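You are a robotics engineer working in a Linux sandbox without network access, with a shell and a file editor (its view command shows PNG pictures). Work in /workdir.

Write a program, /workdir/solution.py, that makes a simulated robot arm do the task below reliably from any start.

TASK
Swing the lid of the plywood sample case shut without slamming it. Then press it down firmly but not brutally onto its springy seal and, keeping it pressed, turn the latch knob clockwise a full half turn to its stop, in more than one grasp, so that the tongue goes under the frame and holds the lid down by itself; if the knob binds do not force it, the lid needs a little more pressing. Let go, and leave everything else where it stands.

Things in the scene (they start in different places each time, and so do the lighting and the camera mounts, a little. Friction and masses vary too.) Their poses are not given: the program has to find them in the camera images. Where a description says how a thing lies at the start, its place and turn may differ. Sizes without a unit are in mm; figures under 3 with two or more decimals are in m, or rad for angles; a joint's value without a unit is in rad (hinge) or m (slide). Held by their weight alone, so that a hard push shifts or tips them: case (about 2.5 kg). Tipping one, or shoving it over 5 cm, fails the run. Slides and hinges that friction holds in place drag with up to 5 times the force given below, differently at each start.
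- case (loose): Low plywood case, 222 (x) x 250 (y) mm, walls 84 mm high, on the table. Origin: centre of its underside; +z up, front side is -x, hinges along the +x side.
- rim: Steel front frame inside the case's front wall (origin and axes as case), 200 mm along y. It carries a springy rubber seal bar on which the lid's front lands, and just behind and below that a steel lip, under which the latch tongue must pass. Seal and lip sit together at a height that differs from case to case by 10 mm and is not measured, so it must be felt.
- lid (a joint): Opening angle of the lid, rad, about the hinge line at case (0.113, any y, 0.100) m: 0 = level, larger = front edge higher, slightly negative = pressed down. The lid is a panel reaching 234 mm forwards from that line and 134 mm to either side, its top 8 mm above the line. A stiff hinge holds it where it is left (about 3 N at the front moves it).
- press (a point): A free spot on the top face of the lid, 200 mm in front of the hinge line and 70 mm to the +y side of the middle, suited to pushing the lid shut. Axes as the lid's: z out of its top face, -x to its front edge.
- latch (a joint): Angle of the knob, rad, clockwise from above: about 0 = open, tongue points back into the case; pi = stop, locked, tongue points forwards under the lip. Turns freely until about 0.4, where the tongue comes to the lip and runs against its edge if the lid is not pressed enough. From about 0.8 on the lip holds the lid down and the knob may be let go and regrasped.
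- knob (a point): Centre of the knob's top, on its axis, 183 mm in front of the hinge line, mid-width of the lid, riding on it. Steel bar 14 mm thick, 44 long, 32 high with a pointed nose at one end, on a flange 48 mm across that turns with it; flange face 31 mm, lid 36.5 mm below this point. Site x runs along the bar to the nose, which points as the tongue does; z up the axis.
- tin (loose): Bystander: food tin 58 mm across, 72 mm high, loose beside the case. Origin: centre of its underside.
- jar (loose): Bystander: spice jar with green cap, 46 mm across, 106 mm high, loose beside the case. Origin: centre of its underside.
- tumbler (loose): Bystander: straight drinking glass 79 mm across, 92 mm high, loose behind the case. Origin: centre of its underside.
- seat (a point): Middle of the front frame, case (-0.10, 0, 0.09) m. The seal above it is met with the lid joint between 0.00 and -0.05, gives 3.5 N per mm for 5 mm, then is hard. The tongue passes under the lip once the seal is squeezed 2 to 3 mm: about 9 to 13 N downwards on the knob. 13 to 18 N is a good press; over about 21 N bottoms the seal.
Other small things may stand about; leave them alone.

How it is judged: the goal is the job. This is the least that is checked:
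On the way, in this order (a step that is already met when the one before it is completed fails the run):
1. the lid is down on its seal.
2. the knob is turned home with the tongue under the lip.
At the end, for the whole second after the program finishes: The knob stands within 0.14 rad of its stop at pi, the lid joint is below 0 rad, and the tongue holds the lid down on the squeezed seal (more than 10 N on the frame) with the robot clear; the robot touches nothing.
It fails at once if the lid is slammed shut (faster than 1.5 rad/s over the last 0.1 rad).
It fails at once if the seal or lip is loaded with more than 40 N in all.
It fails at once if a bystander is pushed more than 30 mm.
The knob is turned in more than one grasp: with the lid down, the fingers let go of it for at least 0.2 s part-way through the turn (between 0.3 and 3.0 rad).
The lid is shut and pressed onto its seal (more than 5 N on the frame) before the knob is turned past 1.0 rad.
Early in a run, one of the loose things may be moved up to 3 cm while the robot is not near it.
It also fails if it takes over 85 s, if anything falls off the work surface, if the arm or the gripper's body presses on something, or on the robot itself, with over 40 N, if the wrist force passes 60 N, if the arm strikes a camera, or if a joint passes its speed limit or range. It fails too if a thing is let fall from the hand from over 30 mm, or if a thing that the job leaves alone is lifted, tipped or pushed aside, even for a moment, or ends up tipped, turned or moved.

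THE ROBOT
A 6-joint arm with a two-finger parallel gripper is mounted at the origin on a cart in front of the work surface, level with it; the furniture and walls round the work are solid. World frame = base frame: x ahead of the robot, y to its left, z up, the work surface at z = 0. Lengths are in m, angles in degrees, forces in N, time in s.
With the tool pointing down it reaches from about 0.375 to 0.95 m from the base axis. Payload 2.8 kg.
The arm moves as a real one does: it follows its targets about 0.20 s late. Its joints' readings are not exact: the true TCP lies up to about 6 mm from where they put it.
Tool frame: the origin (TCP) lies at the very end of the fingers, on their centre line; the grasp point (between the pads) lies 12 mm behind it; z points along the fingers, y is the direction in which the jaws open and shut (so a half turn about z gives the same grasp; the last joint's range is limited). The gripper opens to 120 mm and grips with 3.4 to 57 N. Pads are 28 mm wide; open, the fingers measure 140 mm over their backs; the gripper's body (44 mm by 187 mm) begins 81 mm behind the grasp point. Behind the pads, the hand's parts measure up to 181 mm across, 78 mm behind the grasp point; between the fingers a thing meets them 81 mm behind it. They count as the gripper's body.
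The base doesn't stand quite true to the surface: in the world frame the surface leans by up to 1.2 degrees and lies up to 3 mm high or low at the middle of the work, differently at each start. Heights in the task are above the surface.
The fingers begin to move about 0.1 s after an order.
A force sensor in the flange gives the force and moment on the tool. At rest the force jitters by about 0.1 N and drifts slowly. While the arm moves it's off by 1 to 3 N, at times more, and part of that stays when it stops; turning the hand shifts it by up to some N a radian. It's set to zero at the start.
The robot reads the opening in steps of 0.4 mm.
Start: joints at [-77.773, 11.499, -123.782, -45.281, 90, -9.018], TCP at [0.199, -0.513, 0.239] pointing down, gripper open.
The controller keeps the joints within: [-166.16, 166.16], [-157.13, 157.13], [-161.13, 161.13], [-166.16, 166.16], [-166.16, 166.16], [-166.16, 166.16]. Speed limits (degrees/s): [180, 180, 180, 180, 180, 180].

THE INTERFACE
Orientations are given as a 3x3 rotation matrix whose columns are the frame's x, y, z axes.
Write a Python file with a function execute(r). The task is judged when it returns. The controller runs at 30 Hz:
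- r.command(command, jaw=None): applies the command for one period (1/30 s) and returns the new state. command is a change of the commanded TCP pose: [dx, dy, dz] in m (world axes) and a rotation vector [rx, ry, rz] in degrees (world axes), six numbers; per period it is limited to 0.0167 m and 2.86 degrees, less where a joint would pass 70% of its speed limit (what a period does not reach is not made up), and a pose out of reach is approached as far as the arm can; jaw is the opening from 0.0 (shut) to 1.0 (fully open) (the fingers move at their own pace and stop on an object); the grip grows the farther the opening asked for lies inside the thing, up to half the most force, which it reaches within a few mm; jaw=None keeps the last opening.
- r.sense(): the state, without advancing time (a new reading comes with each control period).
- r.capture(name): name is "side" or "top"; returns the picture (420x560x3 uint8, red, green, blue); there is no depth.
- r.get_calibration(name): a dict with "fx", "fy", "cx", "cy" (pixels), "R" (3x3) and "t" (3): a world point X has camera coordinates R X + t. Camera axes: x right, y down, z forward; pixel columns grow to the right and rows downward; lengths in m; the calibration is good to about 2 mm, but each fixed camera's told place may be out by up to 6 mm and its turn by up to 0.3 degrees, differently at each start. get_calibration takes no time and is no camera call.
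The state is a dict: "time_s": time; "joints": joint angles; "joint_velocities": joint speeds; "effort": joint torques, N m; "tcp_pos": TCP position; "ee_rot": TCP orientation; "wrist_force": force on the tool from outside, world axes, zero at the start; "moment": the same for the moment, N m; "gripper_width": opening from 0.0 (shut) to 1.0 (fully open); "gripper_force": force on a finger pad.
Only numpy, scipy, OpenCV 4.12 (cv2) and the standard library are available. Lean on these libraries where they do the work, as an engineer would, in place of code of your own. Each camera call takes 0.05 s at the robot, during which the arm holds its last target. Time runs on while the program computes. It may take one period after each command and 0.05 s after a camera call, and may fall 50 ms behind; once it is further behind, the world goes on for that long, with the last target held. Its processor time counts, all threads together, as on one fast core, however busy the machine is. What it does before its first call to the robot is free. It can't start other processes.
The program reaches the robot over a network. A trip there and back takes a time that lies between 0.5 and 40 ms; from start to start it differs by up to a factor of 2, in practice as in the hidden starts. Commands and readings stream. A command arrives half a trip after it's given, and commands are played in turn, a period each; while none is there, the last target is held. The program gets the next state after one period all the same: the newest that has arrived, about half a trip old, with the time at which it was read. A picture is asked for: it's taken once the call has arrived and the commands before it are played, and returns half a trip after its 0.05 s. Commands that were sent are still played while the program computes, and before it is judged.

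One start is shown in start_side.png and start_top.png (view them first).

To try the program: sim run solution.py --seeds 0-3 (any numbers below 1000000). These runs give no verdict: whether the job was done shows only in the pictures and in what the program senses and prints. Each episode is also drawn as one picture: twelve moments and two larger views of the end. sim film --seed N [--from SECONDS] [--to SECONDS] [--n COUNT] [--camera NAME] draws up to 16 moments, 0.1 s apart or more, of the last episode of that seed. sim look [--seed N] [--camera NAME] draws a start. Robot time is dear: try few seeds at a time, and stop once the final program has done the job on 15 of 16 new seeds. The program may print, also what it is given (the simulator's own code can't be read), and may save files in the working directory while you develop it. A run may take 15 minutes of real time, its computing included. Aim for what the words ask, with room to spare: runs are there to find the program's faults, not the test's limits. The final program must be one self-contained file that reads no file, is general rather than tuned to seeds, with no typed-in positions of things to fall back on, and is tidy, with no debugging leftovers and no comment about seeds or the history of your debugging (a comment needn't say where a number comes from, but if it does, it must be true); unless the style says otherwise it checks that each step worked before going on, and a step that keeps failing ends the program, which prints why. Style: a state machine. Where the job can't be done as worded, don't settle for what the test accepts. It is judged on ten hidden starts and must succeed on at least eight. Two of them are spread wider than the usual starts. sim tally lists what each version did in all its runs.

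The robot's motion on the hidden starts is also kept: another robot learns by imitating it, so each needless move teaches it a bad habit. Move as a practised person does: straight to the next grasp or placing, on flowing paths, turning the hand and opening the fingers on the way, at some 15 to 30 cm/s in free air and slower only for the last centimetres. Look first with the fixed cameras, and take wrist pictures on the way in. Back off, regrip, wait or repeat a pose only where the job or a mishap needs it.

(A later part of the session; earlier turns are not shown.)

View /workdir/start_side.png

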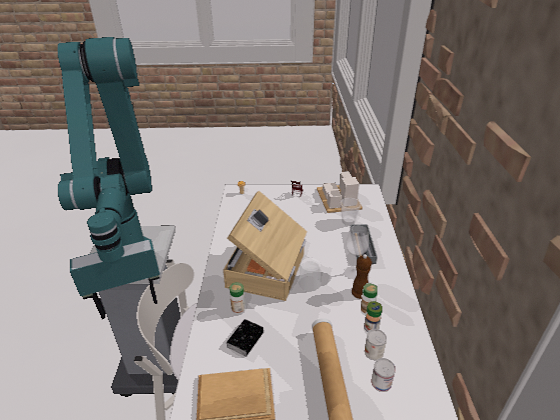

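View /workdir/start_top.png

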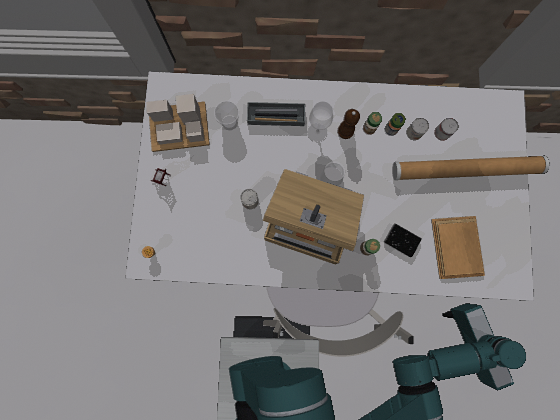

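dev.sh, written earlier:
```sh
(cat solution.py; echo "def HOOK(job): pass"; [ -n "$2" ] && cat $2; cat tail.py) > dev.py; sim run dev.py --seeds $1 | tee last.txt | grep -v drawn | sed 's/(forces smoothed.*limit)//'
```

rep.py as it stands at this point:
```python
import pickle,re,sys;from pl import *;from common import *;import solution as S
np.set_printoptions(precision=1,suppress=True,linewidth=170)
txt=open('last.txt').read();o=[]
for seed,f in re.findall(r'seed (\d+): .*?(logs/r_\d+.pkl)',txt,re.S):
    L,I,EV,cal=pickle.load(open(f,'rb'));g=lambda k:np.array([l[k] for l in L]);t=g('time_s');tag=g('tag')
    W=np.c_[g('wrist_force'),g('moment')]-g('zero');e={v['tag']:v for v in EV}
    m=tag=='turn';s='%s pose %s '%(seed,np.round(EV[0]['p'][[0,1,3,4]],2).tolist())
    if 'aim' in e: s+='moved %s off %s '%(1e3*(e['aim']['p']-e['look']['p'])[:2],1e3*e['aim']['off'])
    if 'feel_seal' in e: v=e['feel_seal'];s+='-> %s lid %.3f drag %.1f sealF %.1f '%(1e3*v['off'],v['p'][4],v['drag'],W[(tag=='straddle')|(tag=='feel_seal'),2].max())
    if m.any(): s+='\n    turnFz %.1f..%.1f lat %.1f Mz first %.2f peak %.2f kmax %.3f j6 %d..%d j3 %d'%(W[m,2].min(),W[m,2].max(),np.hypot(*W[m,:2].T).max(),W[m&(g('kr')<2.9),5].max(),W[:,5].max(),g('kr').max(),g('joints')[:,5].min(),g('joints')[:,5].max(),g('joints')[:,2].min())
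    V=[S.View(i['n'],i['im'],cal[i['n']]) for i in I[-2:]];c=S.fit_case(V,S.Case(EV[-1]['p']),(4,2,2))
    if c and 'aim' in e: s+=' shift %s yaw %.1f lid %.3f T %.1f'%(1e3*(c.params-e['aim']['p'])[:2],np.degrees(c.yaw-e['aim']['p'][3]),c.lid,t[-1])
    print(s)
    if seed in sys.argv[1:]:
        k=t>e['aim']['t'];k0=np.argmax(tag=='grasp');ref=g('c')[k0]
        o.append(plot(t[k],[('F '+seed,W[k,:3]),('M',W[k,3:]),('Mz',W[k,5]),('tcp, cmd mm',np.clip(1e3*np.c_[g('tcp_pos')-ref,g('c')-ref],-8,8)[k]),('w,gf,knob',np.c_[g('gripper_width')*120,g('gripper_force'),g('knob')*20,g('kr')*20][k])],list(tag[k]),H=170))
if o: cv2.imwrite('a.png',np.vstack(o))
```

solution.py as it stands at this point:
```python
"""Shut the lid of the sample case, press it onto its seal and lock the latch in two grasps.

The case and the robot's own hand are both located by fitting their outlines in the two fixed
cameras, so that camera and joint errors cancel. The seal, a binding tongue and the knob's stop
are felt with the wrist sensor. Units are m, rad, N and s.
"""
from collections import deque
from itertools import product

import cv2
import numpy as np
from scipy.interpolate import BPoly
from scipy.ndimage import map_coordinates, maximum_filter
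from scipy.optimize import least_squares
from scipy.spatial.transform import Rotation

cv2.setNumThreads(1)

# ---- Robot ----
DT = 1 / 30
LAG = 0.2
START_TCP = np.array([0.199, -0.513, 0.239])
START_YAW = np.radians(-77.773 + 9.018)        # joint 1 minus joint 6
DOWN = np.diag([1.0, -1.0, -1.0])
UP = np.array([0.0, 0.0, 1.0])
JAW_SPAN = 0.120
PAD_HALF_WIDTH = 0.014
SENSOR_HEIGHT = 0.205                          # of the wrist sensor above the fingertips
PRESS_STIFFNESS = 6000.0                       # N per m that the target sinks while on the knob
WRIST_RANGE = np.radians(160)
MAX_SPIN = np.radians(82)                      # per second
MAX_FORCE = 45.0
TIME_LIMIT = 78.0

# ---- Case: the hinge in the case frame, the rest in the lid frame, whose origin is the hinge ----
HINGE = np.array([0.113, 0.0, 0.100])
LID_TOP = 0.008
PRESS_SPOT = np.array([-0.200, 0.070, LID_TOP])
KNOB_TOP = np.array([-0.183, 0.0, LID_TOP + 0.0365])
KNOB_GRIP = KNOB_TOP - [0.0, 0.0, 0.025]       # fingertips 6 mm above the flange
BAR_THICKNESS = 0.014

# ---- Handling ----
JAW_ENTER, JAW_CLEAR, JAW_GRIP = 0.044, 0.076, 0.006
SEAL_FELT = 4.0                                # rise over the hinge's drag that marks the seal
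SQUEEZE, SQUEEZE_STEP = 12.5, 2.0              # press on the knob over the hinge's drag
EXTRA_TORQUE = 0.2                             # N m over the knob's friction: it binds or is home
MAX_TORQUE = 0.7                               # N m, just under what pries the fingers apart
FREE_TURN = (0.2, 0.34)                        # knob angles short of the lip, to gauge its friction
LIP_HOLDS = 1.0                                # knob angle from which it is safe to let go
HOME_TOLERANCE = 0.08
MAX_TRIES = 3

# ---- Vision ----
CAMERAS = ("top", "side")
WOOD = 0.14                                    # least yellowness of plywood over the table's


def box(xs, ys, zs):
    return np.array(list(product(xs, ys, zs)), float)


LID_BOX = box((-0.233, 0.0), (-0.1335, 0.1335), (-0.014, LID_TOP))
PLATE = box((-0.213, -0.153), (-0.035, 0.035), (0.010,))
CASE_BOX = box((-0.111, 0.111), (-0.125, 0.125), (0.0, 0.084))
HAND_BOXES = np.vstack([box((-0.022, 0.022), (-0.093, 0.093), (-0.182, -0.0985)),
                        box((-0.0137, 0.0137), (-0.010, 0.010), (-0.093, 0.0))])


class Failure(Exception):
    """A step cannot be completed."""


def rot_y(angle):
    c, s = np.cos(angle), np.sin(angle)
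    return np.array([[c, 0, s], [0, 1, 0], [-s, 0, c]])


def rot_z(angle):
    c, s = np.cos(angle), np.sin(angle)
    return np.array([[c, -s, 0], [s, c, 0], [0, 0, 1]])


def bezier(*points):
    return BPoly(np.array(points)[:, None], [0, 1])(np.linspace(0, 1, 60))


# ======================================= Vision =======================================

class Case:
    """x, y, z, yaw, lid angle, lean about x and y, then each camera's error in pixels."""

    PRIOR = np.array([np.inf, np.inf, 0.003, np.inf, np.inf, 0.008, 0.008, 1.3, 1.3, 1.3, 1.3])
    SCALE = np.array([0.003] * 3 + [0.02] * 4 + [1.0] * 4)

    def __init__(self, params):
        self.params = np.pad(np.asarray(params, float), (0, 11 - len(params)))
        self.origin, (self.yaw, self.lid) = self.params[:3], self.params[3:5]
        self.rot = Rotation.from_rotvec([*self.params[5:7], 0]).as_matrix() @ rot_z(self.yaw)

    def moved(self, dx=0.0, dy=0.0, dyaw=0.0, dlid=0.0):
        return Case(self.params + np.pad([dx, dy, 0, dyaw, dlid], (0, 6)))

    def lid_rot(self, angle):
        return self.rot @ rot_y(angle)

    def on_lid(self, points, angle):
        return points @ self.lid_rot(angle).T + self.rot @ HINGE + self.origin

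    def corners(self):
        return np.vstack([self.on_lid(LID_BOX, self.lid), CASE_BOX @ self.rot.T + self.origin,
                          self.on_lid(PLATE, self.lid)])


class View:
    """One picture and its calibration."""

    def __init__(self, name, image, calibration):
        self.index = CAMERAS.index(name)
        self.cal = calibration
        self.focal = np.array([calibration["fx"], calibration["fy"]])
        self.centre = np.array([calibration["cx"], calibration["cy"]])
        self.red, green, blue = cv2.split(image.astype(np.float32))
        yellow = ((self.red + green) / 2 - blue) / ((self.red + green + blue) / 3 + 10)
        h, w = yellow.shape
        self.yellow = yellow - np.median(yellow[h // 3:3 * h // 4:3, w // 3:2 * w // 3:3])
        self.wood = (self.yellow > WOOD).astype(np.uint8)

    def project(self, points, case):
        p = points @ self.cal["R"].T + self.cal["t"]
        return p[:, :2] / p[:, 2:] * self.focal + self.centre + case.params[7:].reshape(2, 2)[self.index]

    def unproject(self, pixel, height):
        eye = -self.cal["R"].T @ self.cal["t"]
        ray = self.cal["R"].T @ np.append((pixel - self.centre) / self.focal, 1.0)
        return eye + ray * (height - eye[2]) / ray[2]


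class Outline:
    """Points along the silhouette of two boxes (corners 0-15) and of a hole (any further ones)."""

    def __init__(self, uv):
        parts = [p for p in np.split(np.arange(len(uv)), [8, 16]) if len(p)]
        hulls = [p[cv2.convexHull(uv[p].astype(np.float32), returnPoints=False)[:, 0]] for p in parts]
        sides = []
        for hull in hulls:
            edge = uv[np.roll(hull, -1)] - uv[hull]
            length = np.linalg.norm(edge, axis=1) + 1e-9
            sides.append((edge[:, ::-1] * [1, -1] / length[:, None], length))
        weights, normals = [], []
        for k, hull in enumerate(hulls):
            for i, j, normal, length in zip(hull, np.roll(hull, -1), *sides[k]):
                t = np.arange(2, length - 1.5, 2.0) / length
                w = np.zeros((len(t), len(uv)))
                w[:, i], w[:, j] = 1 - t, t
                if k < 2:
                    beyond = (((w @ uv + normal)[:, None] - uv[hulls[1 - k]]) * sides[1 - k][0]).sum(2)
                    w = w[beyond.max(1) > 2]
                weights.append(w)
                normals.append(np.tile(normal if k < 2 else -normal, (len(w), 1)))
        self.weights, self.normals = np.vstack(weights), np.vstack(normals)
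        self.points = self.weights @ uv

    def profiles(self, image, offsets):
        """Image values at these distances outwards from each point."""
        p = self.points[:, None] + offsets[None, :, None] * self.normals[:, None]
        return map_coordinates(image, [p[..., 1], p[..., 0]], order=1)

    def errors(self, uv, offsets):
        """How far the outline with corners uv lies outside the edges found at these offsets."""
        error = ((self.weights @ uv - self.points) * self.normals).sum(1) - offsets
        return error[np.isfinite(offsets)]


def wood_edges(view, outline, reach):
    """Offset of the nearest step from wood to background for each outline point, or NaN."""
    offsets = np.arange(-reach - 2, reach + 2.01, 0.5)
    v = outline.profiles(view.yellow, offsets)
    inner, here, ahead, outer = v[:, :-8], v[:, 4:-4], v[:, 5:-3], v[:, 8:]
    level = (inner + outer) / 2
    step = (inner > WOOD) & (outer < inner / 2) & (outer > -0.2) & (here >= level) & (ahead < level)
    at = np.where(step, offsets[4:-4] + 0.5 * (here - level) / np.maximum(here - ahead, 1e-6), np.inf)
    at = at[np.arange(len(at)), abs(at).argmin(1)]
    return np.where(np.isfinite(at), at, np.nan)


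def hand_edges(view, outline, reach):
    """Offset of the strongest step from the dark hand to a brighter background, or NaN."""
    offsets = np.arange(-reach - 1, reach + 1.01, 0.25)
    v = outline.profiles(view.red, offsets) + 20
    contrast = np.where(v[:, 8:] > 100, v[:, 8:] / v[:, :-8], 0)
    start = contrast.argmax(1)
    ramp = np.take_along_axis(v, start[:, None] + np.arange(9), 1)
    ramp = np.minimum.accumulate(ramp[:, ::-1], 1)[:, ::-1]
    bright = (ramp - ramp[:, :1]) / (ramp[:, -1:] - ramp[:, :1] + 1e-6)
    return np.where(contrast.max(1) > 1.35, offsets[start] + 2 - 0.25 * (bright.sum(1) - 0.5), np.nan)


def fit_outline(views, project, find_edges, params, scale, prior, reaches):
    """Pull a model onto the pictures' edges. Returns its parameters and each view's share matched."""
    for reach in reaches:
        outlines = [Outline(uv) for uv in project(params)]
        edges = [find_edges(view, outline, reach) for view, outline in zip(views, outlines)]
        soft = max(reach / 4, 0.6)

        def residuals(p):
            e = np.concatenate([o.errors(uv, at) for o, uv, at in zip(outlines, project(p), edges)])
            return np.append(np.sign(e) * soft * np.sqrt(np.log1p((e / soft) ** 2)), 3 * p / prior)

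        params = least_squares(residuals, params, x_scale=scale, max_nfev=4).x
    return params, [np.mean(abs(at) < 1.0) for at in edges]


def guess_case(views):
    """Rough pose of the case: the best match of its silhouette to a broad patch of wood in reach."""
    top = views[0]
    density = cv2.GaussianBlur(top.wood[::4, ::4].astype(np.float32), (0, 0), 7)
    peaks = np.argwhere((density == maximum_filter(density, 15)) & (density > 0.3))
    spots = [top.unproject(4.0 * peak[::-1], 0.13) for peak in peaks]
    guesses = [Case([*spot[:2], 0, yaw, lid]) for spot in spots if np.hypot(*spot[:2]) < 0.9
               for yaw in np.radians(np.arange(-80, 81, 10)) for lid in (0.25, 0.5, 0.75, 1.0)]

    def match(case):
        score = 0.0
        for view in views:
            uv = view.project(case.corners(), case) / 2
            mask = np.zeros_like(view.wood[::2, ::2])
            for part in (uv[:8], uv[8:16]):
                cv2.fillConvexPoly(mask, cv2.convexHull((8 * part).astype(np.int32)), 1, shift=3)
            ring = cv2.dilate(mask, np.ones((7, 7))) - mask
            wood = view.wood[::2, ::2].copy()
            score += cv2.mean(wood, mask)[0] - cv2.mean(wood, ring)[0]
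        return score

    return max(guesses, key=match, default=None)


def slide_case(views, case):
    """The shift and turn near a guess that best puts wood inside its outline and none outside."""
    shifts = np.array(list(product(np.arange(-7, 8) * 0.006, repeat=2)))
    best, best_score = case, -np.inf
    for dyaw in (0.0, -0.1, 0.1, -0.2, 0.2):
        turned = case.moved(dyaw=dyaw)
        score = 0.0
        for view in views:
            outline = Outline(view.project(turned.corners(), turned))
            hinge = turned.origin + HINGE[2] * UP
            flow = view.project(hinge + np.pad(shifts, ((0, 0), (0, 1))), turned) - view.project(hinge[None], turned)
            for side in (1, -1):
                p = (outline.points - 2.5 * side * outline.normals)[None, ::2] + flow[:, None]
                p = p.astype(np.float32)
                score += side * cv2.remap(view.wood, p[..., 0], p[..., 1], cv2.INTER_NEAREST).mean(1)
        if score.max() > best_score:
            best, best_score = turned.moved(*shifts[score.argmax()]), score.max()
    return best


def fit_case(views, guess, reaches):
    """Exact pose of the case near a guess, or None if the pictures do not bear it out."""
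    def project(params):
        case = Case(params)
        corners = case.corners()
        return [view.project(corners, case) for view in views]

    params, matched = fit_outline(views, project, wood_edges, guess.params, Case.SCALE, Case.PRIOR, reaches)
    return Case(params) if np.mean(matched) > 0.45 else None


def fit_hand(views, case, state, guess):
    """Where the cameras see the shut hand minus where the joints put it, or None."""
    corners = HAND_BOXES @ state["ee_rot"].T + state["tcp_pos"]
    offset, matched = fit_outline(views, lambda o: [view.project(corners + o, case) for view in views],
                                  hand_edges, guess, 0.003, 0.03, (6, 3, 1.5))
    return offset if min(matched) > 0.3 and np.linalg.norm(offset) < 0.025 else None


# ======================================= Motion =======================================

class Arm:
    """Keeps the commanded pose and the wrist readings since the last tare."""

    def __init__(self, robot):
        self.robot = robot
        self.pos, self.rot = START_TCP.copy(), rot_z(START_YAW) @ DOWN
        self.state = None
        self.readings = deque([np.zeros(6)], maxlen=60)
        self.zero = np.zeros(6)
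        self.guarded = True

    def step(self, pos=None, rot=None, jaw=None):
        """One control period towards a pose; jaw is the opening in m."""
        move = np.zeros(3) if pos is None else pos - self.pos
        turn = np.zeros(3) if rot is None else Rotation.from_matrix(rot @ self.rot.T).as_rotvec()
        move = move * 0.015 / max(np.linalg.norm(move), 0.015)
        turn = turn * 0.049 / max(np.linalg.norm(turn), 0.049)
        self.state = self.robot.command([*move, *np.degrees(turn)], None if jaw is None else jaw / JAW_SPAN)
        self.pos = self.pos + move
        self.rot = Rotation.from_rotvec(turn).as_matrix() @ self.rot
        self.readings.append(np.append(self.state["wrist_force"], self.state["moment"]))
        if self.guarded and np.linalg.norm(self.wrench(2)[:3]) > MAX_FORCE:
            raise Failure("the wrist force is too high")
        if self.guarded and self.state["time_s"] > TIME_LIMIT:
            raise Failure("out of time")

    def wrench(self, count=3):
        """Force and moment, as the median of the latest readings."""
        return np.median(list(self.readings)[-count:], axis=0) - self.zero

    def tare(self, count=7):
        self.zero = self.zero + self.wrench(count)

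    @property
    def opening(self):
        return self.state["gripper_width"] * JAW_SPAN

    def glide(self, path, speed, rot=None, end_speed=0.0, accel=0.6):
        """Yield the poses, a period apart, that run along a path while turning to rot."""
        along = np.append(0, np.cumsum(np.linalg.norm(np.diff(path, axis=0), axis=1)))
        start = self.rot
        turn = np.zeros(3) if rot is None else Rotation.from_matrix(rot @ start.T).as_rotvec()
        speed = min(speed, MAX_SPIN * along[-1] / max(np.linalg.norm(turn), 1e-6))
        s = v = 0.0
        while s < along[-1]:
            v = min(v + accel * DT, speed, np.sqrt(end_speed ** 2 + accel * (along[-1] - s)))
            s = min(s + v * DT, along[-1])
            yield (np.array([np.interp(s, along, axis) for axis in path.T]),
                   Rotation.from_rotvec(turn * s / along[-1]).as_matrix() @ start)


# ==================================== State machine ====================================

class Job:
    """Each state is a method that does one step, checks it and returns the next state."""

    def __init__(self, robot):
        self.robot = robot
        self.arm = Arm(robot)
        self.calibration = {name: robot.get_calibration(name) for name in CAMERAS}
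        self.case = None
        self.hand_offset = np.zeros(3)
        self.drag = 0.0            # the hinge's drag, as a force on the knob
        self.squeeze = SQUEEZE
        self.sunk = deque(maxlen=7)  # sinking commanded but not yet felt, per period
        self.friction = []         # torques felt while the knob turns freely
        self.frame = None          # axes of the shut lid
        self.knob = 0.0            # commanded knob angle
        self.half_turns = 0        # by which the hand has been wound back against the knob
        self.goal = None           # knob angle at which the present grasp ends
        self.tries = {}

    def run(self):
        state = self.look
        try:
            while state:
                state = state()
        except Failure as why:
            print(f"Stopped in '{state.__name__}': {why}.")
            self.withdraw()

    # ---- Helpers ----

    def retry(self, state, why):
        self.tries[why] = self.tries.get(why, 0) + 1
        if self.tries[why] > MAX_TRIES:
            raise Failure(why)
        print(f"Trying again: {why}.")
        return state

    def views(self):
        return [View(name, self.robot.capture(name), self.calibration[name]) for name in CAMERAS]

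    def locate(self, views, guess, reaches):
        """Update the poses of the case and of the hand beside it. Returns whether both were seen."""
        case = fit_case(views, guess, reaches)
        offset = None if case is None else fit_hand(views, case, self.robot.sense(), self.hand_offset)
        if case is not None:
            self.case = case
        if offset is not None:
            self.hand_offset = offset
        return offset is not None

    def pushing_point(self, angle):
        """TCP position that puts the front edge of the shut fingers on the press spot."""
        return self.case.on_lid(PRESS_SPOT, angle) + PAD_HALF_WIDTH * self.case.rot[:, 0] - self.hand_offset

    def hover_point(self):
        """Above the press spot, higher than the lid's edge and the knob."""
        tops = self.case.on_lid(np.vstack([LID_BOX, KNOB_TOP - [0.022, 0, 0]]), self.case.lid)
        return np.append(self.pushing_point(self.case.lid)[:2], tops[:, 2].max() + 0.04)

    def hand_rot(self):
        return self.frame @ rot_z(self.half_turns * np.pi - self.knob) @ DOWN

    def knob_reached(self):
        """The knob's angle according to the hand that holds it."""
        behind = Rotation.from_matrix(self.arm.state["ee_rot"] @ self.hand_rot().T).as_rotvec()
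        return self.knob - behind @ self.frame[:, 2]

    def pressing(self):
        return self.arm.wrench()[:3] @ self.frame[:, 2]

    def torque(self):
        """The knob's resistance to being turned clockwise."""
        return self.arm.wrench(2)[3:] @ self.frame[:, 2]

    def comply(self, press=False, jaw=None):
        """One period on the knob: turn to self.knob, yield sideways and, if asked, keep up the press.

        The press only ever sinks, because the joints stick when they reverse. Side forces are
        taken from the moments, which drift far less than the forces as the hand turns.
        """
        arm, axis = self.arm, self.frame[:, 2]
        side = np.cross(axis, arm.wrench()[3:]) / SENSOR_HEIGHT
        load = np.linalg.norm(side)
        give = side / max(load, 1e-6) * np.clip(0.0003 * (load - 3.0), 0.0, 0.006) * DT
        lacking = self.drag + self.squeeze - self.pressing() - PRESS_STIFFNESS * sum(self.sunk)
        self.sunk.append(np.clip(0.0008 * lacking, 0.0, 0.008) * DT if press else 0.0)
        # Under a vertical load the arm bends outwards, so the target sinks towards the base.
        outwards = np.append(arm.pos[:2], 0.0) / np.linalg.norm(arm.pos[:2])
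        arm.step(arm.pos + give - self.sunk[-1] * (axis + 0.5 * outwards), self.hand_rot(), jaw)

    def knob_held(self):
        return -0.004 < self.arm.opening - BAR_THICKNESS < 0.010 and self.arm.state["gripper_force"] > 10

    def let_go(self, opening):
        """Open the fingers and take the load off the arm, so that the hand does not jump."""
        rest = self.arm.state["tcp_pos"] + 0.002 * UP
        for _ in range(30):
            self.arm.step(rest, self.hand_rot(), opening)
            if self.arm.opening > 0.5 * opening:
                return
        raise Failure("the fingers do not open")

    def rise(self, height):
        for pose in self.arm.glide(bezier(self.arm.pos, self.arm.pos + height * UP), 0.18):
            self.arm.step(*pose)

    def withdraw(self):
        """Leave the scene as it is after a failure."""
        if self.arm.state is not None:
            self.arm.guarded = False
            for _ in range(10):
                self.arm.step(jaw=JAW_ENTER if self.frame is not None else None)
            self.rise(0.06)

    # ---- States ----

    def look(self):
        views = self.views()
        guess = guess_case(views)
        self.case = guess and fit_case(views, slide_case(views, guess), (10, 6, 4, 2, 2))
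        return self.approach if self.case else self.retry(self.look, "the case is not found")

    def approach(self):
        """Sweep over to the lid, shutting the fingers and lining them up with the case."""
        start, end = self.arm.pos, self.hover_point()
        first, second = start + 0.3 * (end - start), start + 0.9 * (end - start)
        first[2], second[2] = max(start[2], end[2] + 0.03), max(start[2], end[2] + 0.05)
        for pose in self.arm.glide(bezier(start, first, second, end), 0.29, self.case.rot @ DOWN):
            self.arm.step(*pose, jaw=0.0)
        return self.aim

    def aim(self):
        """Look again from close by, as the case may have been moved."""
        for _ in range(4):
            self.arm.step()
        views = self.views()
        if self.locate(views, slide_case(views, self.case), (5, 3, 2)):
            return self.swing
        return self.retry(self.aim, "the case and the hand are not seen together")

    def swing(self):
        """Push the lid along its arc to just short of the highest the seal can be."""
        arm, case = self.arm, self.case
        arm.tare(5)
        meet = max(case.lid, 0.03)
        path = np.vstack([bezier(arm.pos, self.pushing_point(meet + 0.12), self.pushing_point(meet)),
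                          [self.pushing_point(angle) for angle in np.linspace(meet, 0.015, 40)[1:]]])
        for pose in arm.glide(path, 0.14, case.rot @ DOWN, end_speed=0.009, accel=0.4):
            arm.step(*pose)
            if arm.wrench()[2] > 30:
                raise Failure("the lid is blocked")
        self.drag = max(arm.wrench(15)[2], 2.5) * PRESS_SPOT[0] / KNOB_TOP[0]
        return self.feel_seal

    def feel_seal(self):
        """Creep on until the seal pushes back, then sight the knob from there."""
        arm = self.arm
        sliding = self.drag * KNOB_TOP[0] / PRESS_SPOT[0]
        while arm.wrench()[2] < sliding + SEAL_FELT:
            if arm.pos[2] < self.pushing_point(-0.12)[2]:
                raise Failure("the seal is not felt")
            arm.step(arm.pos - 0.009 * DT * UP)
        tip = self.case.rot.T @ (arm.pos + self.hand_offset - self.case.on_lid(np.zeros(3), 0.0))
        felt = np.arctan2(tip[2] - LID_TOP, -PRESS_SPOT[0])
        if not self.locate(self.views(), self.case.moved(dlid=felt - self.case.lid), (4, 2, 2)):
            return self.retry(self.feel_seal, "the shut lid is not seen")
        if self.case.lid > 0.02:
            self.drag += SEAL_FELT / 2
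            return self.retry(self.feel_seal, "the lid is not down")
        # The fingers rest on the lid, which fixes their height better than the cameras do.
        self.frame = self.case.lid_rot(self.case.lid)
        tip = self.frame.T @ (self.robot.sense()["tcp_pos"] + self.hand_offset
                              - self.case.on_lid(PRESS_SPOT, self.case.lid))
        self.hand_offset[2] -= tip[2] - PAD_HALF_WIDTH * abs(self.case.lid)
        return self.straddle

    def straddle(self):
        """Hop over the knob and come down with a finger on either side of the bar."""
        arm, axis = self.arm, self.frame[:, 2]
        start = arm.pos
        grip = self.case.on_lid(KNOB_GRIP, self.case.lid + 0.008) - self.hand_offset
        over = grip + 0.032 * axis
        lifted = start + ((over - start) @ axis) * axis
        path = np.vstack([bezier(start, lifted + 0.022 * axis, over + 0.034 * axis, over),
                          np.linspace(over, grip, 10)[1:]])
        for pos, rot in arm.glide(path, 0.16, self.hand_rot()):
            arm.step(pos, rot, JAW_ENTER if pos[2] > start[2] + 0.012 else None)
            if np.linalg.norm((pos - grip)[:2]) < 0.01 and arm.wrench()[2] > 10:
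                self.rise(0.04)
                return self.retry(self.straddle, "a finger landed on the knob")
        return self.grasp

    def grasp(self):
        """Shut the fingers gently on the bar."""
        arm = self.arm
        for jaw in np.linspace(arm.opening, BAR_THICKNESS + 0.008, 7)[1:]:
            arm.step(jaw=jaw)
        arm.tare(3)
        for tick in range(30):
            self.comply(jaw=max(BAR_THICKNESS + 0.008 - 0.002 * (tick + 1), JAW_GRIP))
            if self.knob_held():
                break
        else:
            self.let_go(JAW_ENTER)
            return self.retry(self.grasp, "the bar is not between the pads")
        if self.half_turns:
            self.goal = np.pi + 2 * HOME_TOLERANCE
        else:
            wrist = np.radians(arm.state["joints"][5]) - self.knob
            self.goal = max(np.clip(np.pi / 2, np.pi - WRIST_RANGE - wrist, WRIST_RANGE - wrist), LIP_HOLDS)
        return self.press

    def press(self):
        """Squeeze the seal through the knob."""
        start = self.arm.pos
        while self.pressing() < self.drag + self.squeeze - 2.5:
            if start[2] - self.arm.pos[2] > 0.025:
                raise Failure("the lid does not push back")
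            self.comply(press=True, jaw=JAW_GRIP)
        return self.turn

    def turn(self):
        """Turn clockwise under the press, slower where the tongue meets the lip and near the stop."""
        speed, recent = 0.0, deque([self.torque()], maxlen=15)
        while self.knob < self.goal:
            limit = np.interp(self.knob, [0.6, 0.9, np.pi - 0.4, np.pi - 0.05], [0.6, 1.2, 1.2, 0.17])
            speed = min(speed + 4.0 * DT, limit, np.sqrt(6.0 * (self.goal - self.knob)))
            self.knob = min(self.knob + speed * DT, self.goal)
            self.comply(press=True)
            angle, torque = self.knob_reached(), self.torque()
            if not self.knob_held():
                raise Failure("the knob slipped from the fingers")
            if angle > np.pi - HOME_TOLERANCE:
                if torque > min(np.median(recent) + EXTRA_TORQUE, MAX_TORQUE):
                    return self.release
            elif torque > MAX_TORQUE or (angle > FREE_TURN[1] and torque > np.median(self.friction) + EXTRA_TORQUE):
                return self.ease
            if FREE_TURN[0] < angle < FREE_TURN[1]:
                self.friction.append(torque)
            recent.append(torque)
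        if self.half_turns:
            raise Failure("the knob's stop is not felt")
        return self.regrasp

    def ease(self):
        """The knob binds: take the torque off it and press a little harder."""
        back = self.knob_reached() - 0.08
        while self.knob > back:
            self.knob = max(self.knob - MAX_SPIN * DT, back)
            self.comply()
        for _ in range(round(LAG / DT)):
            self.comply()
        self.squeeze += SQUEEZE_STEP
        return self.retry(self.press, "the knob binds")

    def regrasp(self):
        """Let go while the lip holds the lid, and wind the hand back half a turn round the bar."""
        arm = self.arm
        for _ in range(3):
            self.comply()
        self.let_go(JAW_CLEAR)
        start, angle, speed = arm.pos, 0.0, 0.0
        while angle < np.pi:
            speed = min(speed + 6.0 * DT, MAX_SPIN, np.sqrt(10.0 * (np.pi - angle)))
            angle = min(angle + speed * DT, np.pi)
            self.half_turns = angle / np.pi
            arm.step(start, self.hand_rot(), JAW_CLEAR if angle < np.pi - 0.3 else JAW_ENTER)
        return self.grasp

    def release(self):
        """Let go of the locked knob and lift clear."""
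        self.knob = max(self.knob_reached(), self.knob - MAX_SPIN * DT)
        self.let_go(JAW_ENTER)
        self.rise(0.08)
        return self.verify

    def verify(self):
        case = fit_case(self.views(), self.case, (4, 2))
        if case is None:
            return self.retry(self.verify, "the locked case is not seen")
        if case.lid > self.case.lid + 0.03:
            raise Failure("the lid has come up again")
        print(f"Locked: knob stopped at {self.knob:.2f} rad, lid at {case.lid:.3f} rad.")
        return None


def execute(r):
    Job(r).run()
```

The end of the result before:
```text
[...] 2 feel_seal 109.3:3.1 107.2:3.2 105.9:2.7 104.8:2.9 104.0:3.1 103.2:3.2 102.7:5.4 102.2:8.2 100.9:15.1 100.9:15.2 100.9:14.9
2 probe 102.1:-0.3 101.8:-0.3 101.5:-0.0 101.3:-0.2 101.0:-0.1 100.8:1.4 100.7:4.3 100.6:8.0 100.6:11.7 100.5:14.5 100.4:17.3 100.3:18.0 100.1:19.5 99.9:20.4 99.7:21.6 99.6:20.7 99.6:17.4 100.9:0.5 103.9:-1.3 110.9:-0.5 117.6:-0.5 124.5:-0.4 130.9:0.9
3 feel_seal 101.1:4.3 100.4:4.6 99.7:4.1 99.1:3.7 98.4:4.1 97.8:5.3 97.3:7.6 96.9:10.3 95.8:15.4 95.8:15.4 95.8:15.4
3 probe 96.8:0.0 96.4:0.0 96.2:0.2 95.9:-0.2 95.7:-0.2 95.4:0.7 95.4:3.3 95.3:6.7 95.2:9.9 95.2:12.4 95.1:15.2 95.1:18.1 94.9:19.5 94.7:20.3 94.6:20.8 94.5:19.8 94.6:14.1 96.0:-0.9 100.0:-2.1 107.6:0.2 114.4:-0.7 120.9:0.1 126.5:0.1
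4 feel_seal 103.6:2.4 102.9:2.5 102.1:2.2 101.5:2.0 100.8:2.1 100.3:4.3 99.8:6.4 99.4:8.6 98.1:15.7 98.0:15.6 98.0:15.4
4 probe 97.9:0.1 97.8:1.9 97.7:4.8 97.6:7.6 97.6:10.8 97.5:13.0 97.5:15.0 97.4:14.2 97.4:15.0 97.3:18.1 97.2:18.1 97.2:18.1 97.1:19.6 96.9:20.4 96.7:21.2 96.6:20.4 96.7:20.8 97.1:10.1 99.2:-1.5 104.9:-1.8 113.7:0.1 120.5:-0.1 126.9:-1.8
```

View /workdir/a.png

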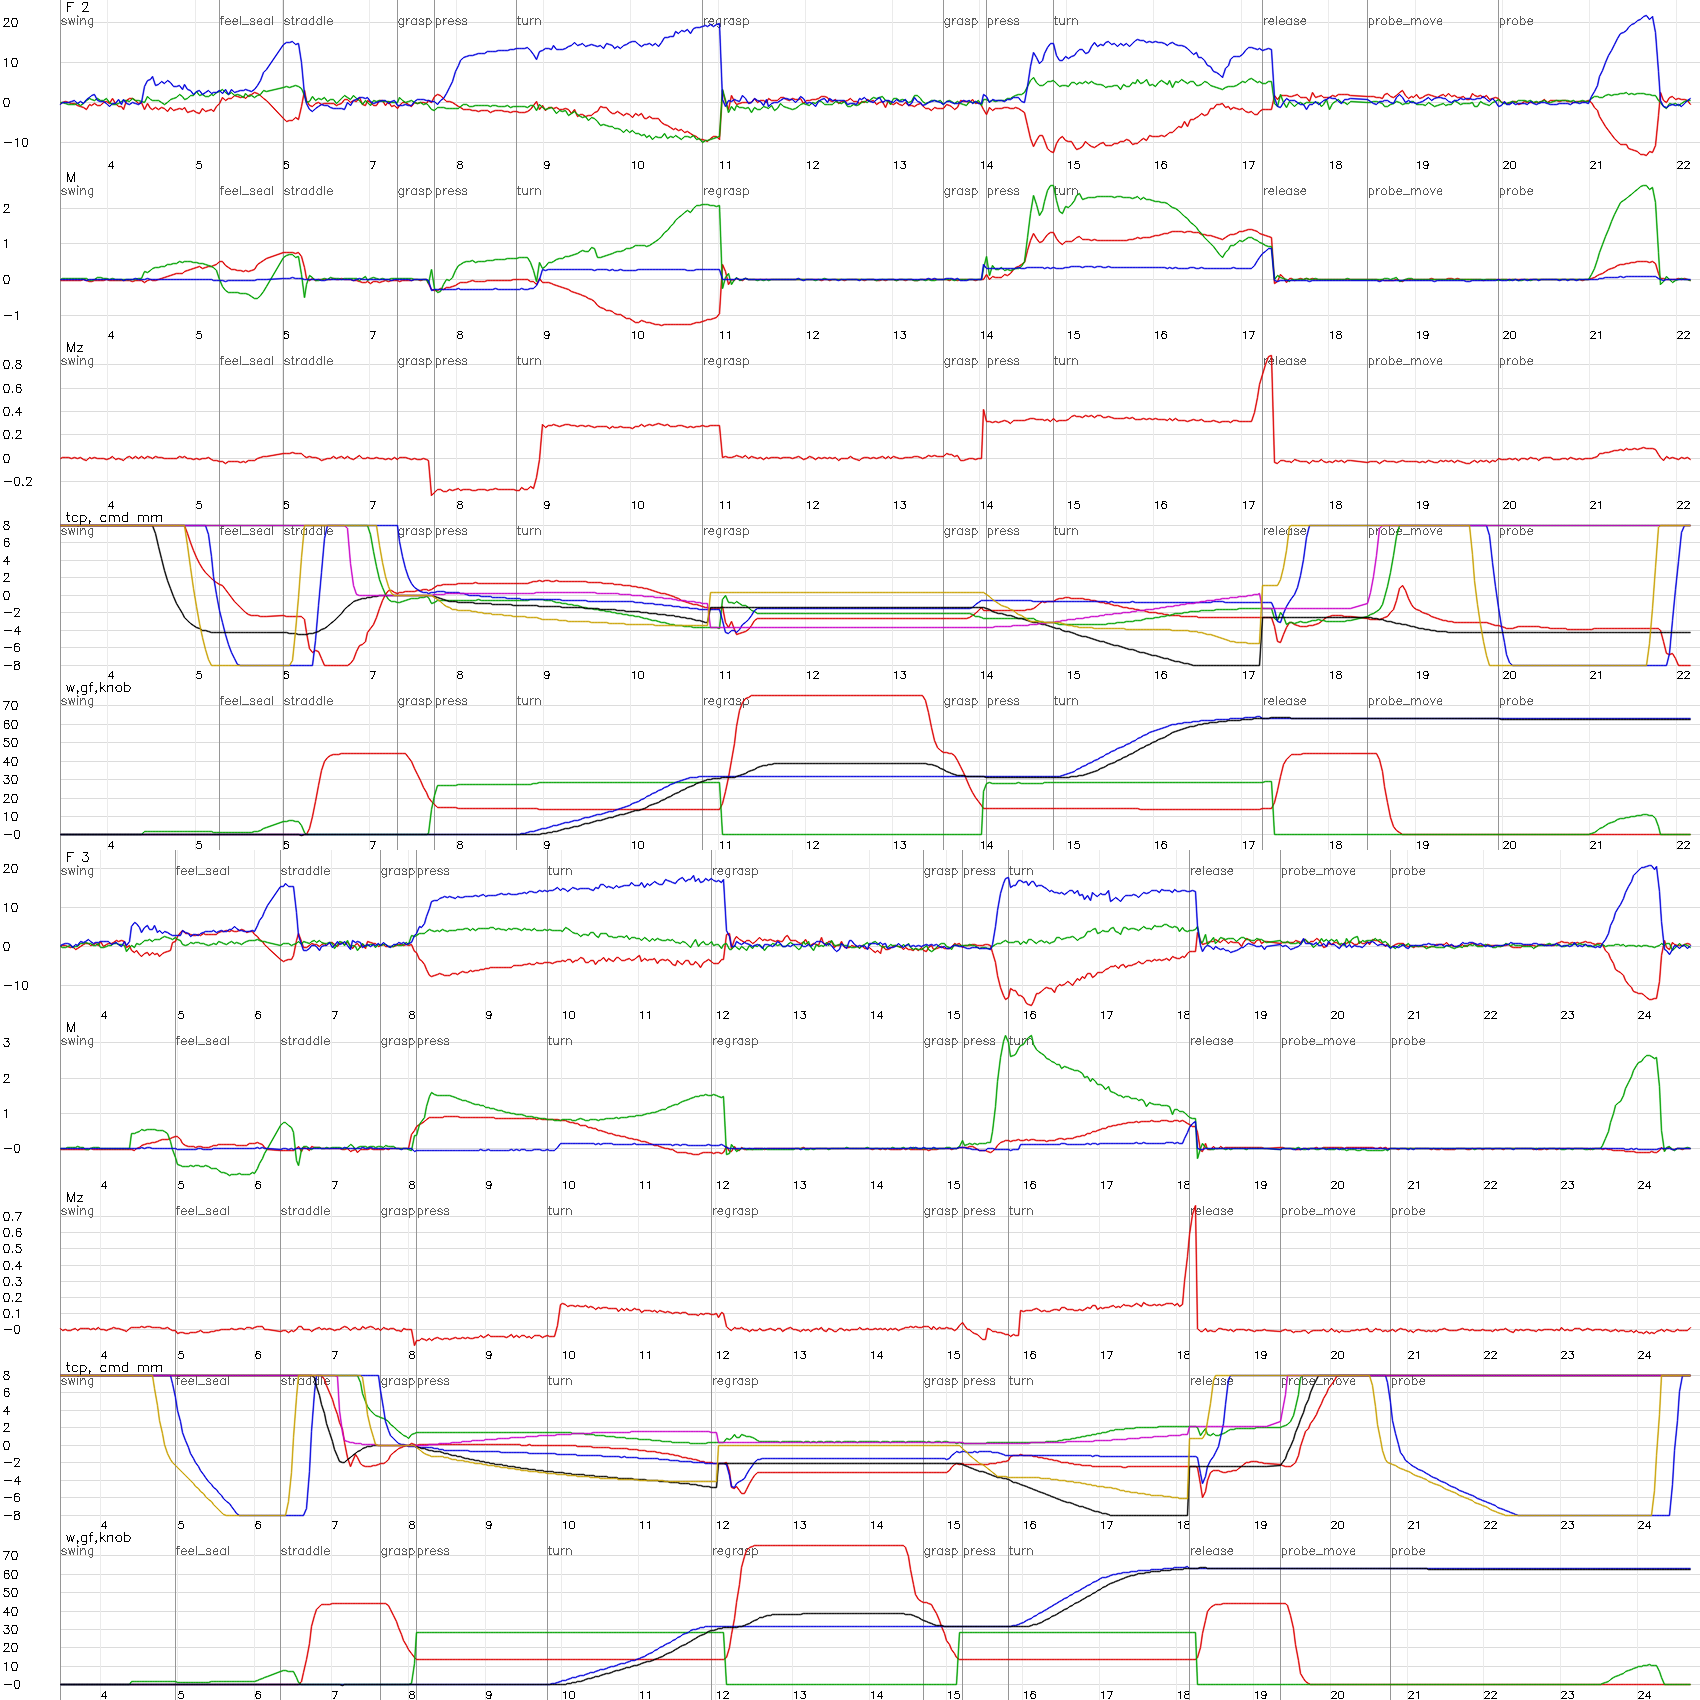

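```bash
cd /workdir; python - <<'E'
s=open('solution.py').read()
def R(a,b):
    global s
    assert s.count(a)==1,a
    s=s.replace(a,b)
R('''    """One picture and its calibration."""

    def __init__(self, name, image, calibration):
''','''    """One picture, its calibration and the robot's state when it was taken."""

    def __init__(self, name, image, calibration, state):
        self.state = state
''')
R("def fit_hand(views, case, state, guess):","def fit_hand(views, case, guess):")
R('''    corners = HAND_BOXES @ state["ee_rot"].T + state["tcp_pos"]
    offset, matched = fit_outline(views, lambda o: [view.project(corners + o, case) for view in views],
                                  hand_edges, guess, 0.003, 0.03, (6, 3, 1.5))
''','''    def project(offset):
        return [view.project(HAND_BOXES @ view.state["ee_rot"].T + view.state["tcp_pos"] + offset, case)
                for view in views]

    offset, matched = fit_outline(views, project, hand_edges, guess, 0.003, 0.03, (6, 3, 1.5))
''')
R("self.calibration[name]) for name in CAMERAS]","self.calibration[name], self.robot.sense())\n                for name in CAMERAS]")
R("fit_hand(views, case, self.robot.sense(), self.hand_offset)","fit_hand(views, case, self.hand_offset)")
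R("meet = max(case.lid, 0.03)","meet = max(case.lid, 0.04)")
R("np.linspace(meet, 0.015, 40)","np.linspace(meet, 0.02, 40)")
R("self.case.lid > 0.02:","self.case.lid > 0.025:")
R("0.0008 * lacking","0.0015 * lacking");R("6000.0","5000.0")
R("self.squeeze - 2.5","self.squeeze - 2.0")
R("0.0003 * (load","0.0004 * (load")
a=s.index("    def let_go(");b=s.index("    def rise(")
s=s[:a]+'''    def bar_plane(self):
        """The normal and distance of the upright plane through the held bar, which contains its axis."""
        normal = self.arm.state["ee_rot"][:2, 1]
        return np.append(normal, normal @ self.arm.state["tcp_pos"][:2])

    def let_go(self, opening):
        """Take the load off the arm, so that the hand does not jump, and open the fingers."""
        rest = self.arm.state["tcp_pos"] + 0.001 * UP
        for tick in range(30):
            self.arm.step(rest, self.hand_rot(), opening if tick >= 3 else None)
            if self.arm.opening > 0.5 * opening:
                return
        raise Failure("the fingers do not open")

'''+s[b:]
R("""        else:
            wrist =""","""        else:
            self.first_plane = self.bar_plane()
            wrist =""")
R("        self.goal = None ","        self.first_plane = None    # see bar_plane\n        self.goal = None ")
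R('''        for _ in range(3):
            self.comply()
        self.let_go(JAW_CLEAR)
        start, angle, speed = arm.pos, 0.0, 0.0
''','''        planes = np.array([self.first_plane, self.bar_plane()])
        self.let_go(JAW_CLEAR)
        start, angle, speed = arm.pos, 0.0, 0.0
        centre = np.append(np.linalg.solve(planes[:, :2], planes[:, 2]), start[2])
''')
R("arm.step(start, self.hand_rot(), JAW_CLEAR if angle < np.pi - 0.3 else JAW_ENTER)","arm.step(start + self.half_turns * (centre - start), self.hand_rot(),\n                     JAW_CLEAR if angle < np.pi - 0.3 else JAW_ENTER)")
R("self.knob = max(self.knob_reached(), self.knob - MAX_SPIN * DT)","self.knob = self.knob_reached() - 0.01")
open('solution.py','w').write(s)
r=open('rep.py').read().replace("cal[i['n']])","cal[i['n']],i['s'])")
r=r.replace("    print(s)\n","""    if 'regrasp' in e:
        k0=np.argmax(tag=='grasp');k1=np.where(tag=='regrasp')[0][-1];s+=' centre-aim %s'%(1e3*(g('c')[k1]-g('c')[k0])[:2])
        for nm,mm in(('1',m&(t<e['regrasp']['t'])),('2',m&(t>e['regrasp']['t']))): s+=' lat%s %.0f'%(nm,np.hypot(*W[mm,3:5].T).mean()/.205)
    print(s)
""");open('rep.py','w').write(r)
E
bash dev.sh 5-12; python rep.py 9 11
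```

View /workdir/a.png

```text
seed 5: ran (19.77 s, 0.17 s of it while the program computed)
  peaks : {'wrist_N': 24.27, 'joint_speed': 0.45}
  printed:
    Locked: knob stopped at 3.14 rad, lid at -0.037 rad.
    logs/r_594719.pkl
seed 6: ran (21.27 s, 0.28 s of it while the program computed)
  peaks : {'wrist_N': 21.06, 'joint_speed': 0.45}
  printed:
    Locked: knob stopped at 3.14 rad, lid at -0.047 rad.
    logs/r_581676.pkl
seed 7: ran (21.07 s, 0.21 s of it while the program computed)
  peaks : {'wrist_N': 37.57, 'joint_speed': 0.45}
  printed:
    Locked: knob stopped at 3.15 rad, lid at -0.010 rad.
    logs/r_580278.pkl
seed 8: ran (20.77 s, 0.28 s of it while the program computed)
  peaks : {'wrist_N': 22.83, 'joint_speed': 0.46}
  printed:
    Locked: knob stopped at 3.14 rad, lid at -0.043 rad.
    logs/r_598275.pkl
seed 9: ran (21.23 s, 0.22 s of it while the program computed)
  peaks : {'wrist_N': 23.52, 'joint_speed': 0.46}
  printed:
    Locked: knob stopped at 3.14 rad, lid at -0.054 rad.
    logs/r_597685.pkl
seed 10: ran (20.93 s, 0.23 s of it while the program computed)
  peaks : {'wrist_N': 23.73, 'joint_speed': 0.46}
  printed:
    Locked: knob stopped at 3.16 rad, lid at -0.038 rad.
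    logs/r_589892.pkl
seed 11: ran (22.71 s, 0.21 s of it while the program computed)
  peaks : {'wrist_N': 19.98, 'joint_speed': 0.45}
  printed:
    Locked: knob stopped at 3.15 rad, lid at -0.032 rad.
    logs/r_601869.pkl
seed 12: ran (23.72 s, 0.24 s of it while the program computed)
  peaks : {'wrist_N': 18.76, 'joint_speed': 0.46}
  printed:
    Locked: knob stopped at 3.16 rad, lid at -0.064 rad.
    logs/r_591078.pkl
8 run
5 pose [0.6, -0.01, 0.09, 0.36] moved [-0.1  0.3] off [-0.6  0.4  7.2] -> [-0.5  0.6  2.7] lid -0.035 drag 2.8 sealF 15.1 
    turnFz 8.9..20.4 lat 12.5 Mz first 0.19 peak 0.66 kmax 3.169 j6 -106..72 j3 -136 shift [0.2 0.4] yaw -0.1 lid -0.037 T 18.3 centre-aim [-2.4 -2. ] lat1 7 lat2 7
6 pose [0.58, 0.0, 0.06, 0.75] moved [ 0.  -0.2] off [2.8 1.7 4.1] -> [5.3 1.4 1. ] lid -0.042 drag 4.1 sealF 17.6 
    turnFz 9.4..18.9 lat 13.1 Mz first 0.19 peak 0.82 kmax 3.167 j6 -103..75 j3 -139 shift [2.  0.5] yaw -0.0 lid -0.047 T 19.8 centre-aim [-2.6 -0.3] lat1 6 lat2 7
7 pose [0.58, 0.08, -0.36, 0.45] moved [-0.  0.] off [-0.   2.6  2.9] -> [1.  2.4 1.3] lid -0.008 drag 2.7 sealF 15.5 
    turnFz 6.1..31.0 lat 17.9 Mz first 0.14 peak 0.75 kmax 3.172 j6 -66..112 j3 -137 shift [0.2 0.6] yaw 0.1 lid -0.010 T 19.5 centre-aim [-2.9 -1.3] lat1 9 lat2 7
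8 pose [0.52, -0.0, -0.28, 0.7] moved [ 0.2 -0.2] off [ 1.8 -2.3  4.9] -> [ 3.5 -1.3  1.3] lid -0.039 drag 3.7 sealF 15.4 
    turnFz 9.1..18.3 lat 14.8 Mz first 0.38 peak 0.77 kmax 3.167 j6 -82..97 j3 -146 shift [ 0.9 -0.6] yaw -0.2 lid -0.043 T 19.3 centre-aim [-0.3  1. ] lat1 4 lat2 8
9 pose [0.54, -0.02, 0.66, 0.64] moved [-0.3  0.2] off [3.2 3.6 6.3] -> [4.6 3.6 3. ] lid -0.050 drag 4.5 sealF 18.0 
    turnFz 6.7..19.4 lat 15.4 Mz first 0.17 peak 0.81 kmax 3.165 j6 -146..33 j3 -147 shift [1.3 0.1] yaw 0.0 lid -0.053 T 19.7 centre-aim [-0.4 -0.5] lat1 3 lat2 7
10 pose [0.53, 0.01, -0.23, 0.56] moved [-0.   0.1] off [0.3 2.8 7.9] -> [2.  5.4 3.5] lid -0.030 drag 3.1 sealF 15.6 
    turnFz 9.1..18.5 lat 16.1 Mz first 0.32 peak 0.84 kmax 3.184 j6 -85..94 j3 -144 shift [1.4 0.3] yaw -0.2 lid -0.038 T 19.4 centre-aim [-1.2 -1. ] lat1 4 lat2 6
11 pose [0.54, -0.05, -0.27, 0.39] moved [-0.1  0.2] off [-3.8 -0.1  7.5] -> [-2.2  0.7  4.2] lid -0.030 drag 4.3 sealF 16.8 
    turnFz 13.9..19.4 lat 8.2 Mz first 0.11 peak 0.70 kmax 3.171 j6 -89..90 j3 -143 shift [ 1.2 -0.4] yaw -0.1 lid -0.032 T 21.2 centre-aim [-1.7  0.3] lat1 6 lat2 4
12 pose [0.62, 0.04, -0.61, 0.47] moved [-0.5 -0.1] off [-2.   3.4  5.7] -> [-0.2  4.6  1.6] lid -0.054 drag 3.9 sealF 15.1 
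    turnFz 13.8..19.2 lat 7.4 Mz first 0.33 peak 0.87 kmax 3.180 j6 -55..123 j3 -133 shift [ 1.2 -0.2] yaw -0.2 lid -0.064 T 22.2 centre-aim [-1.9 -0.6] lat1 5 lat2 4
```

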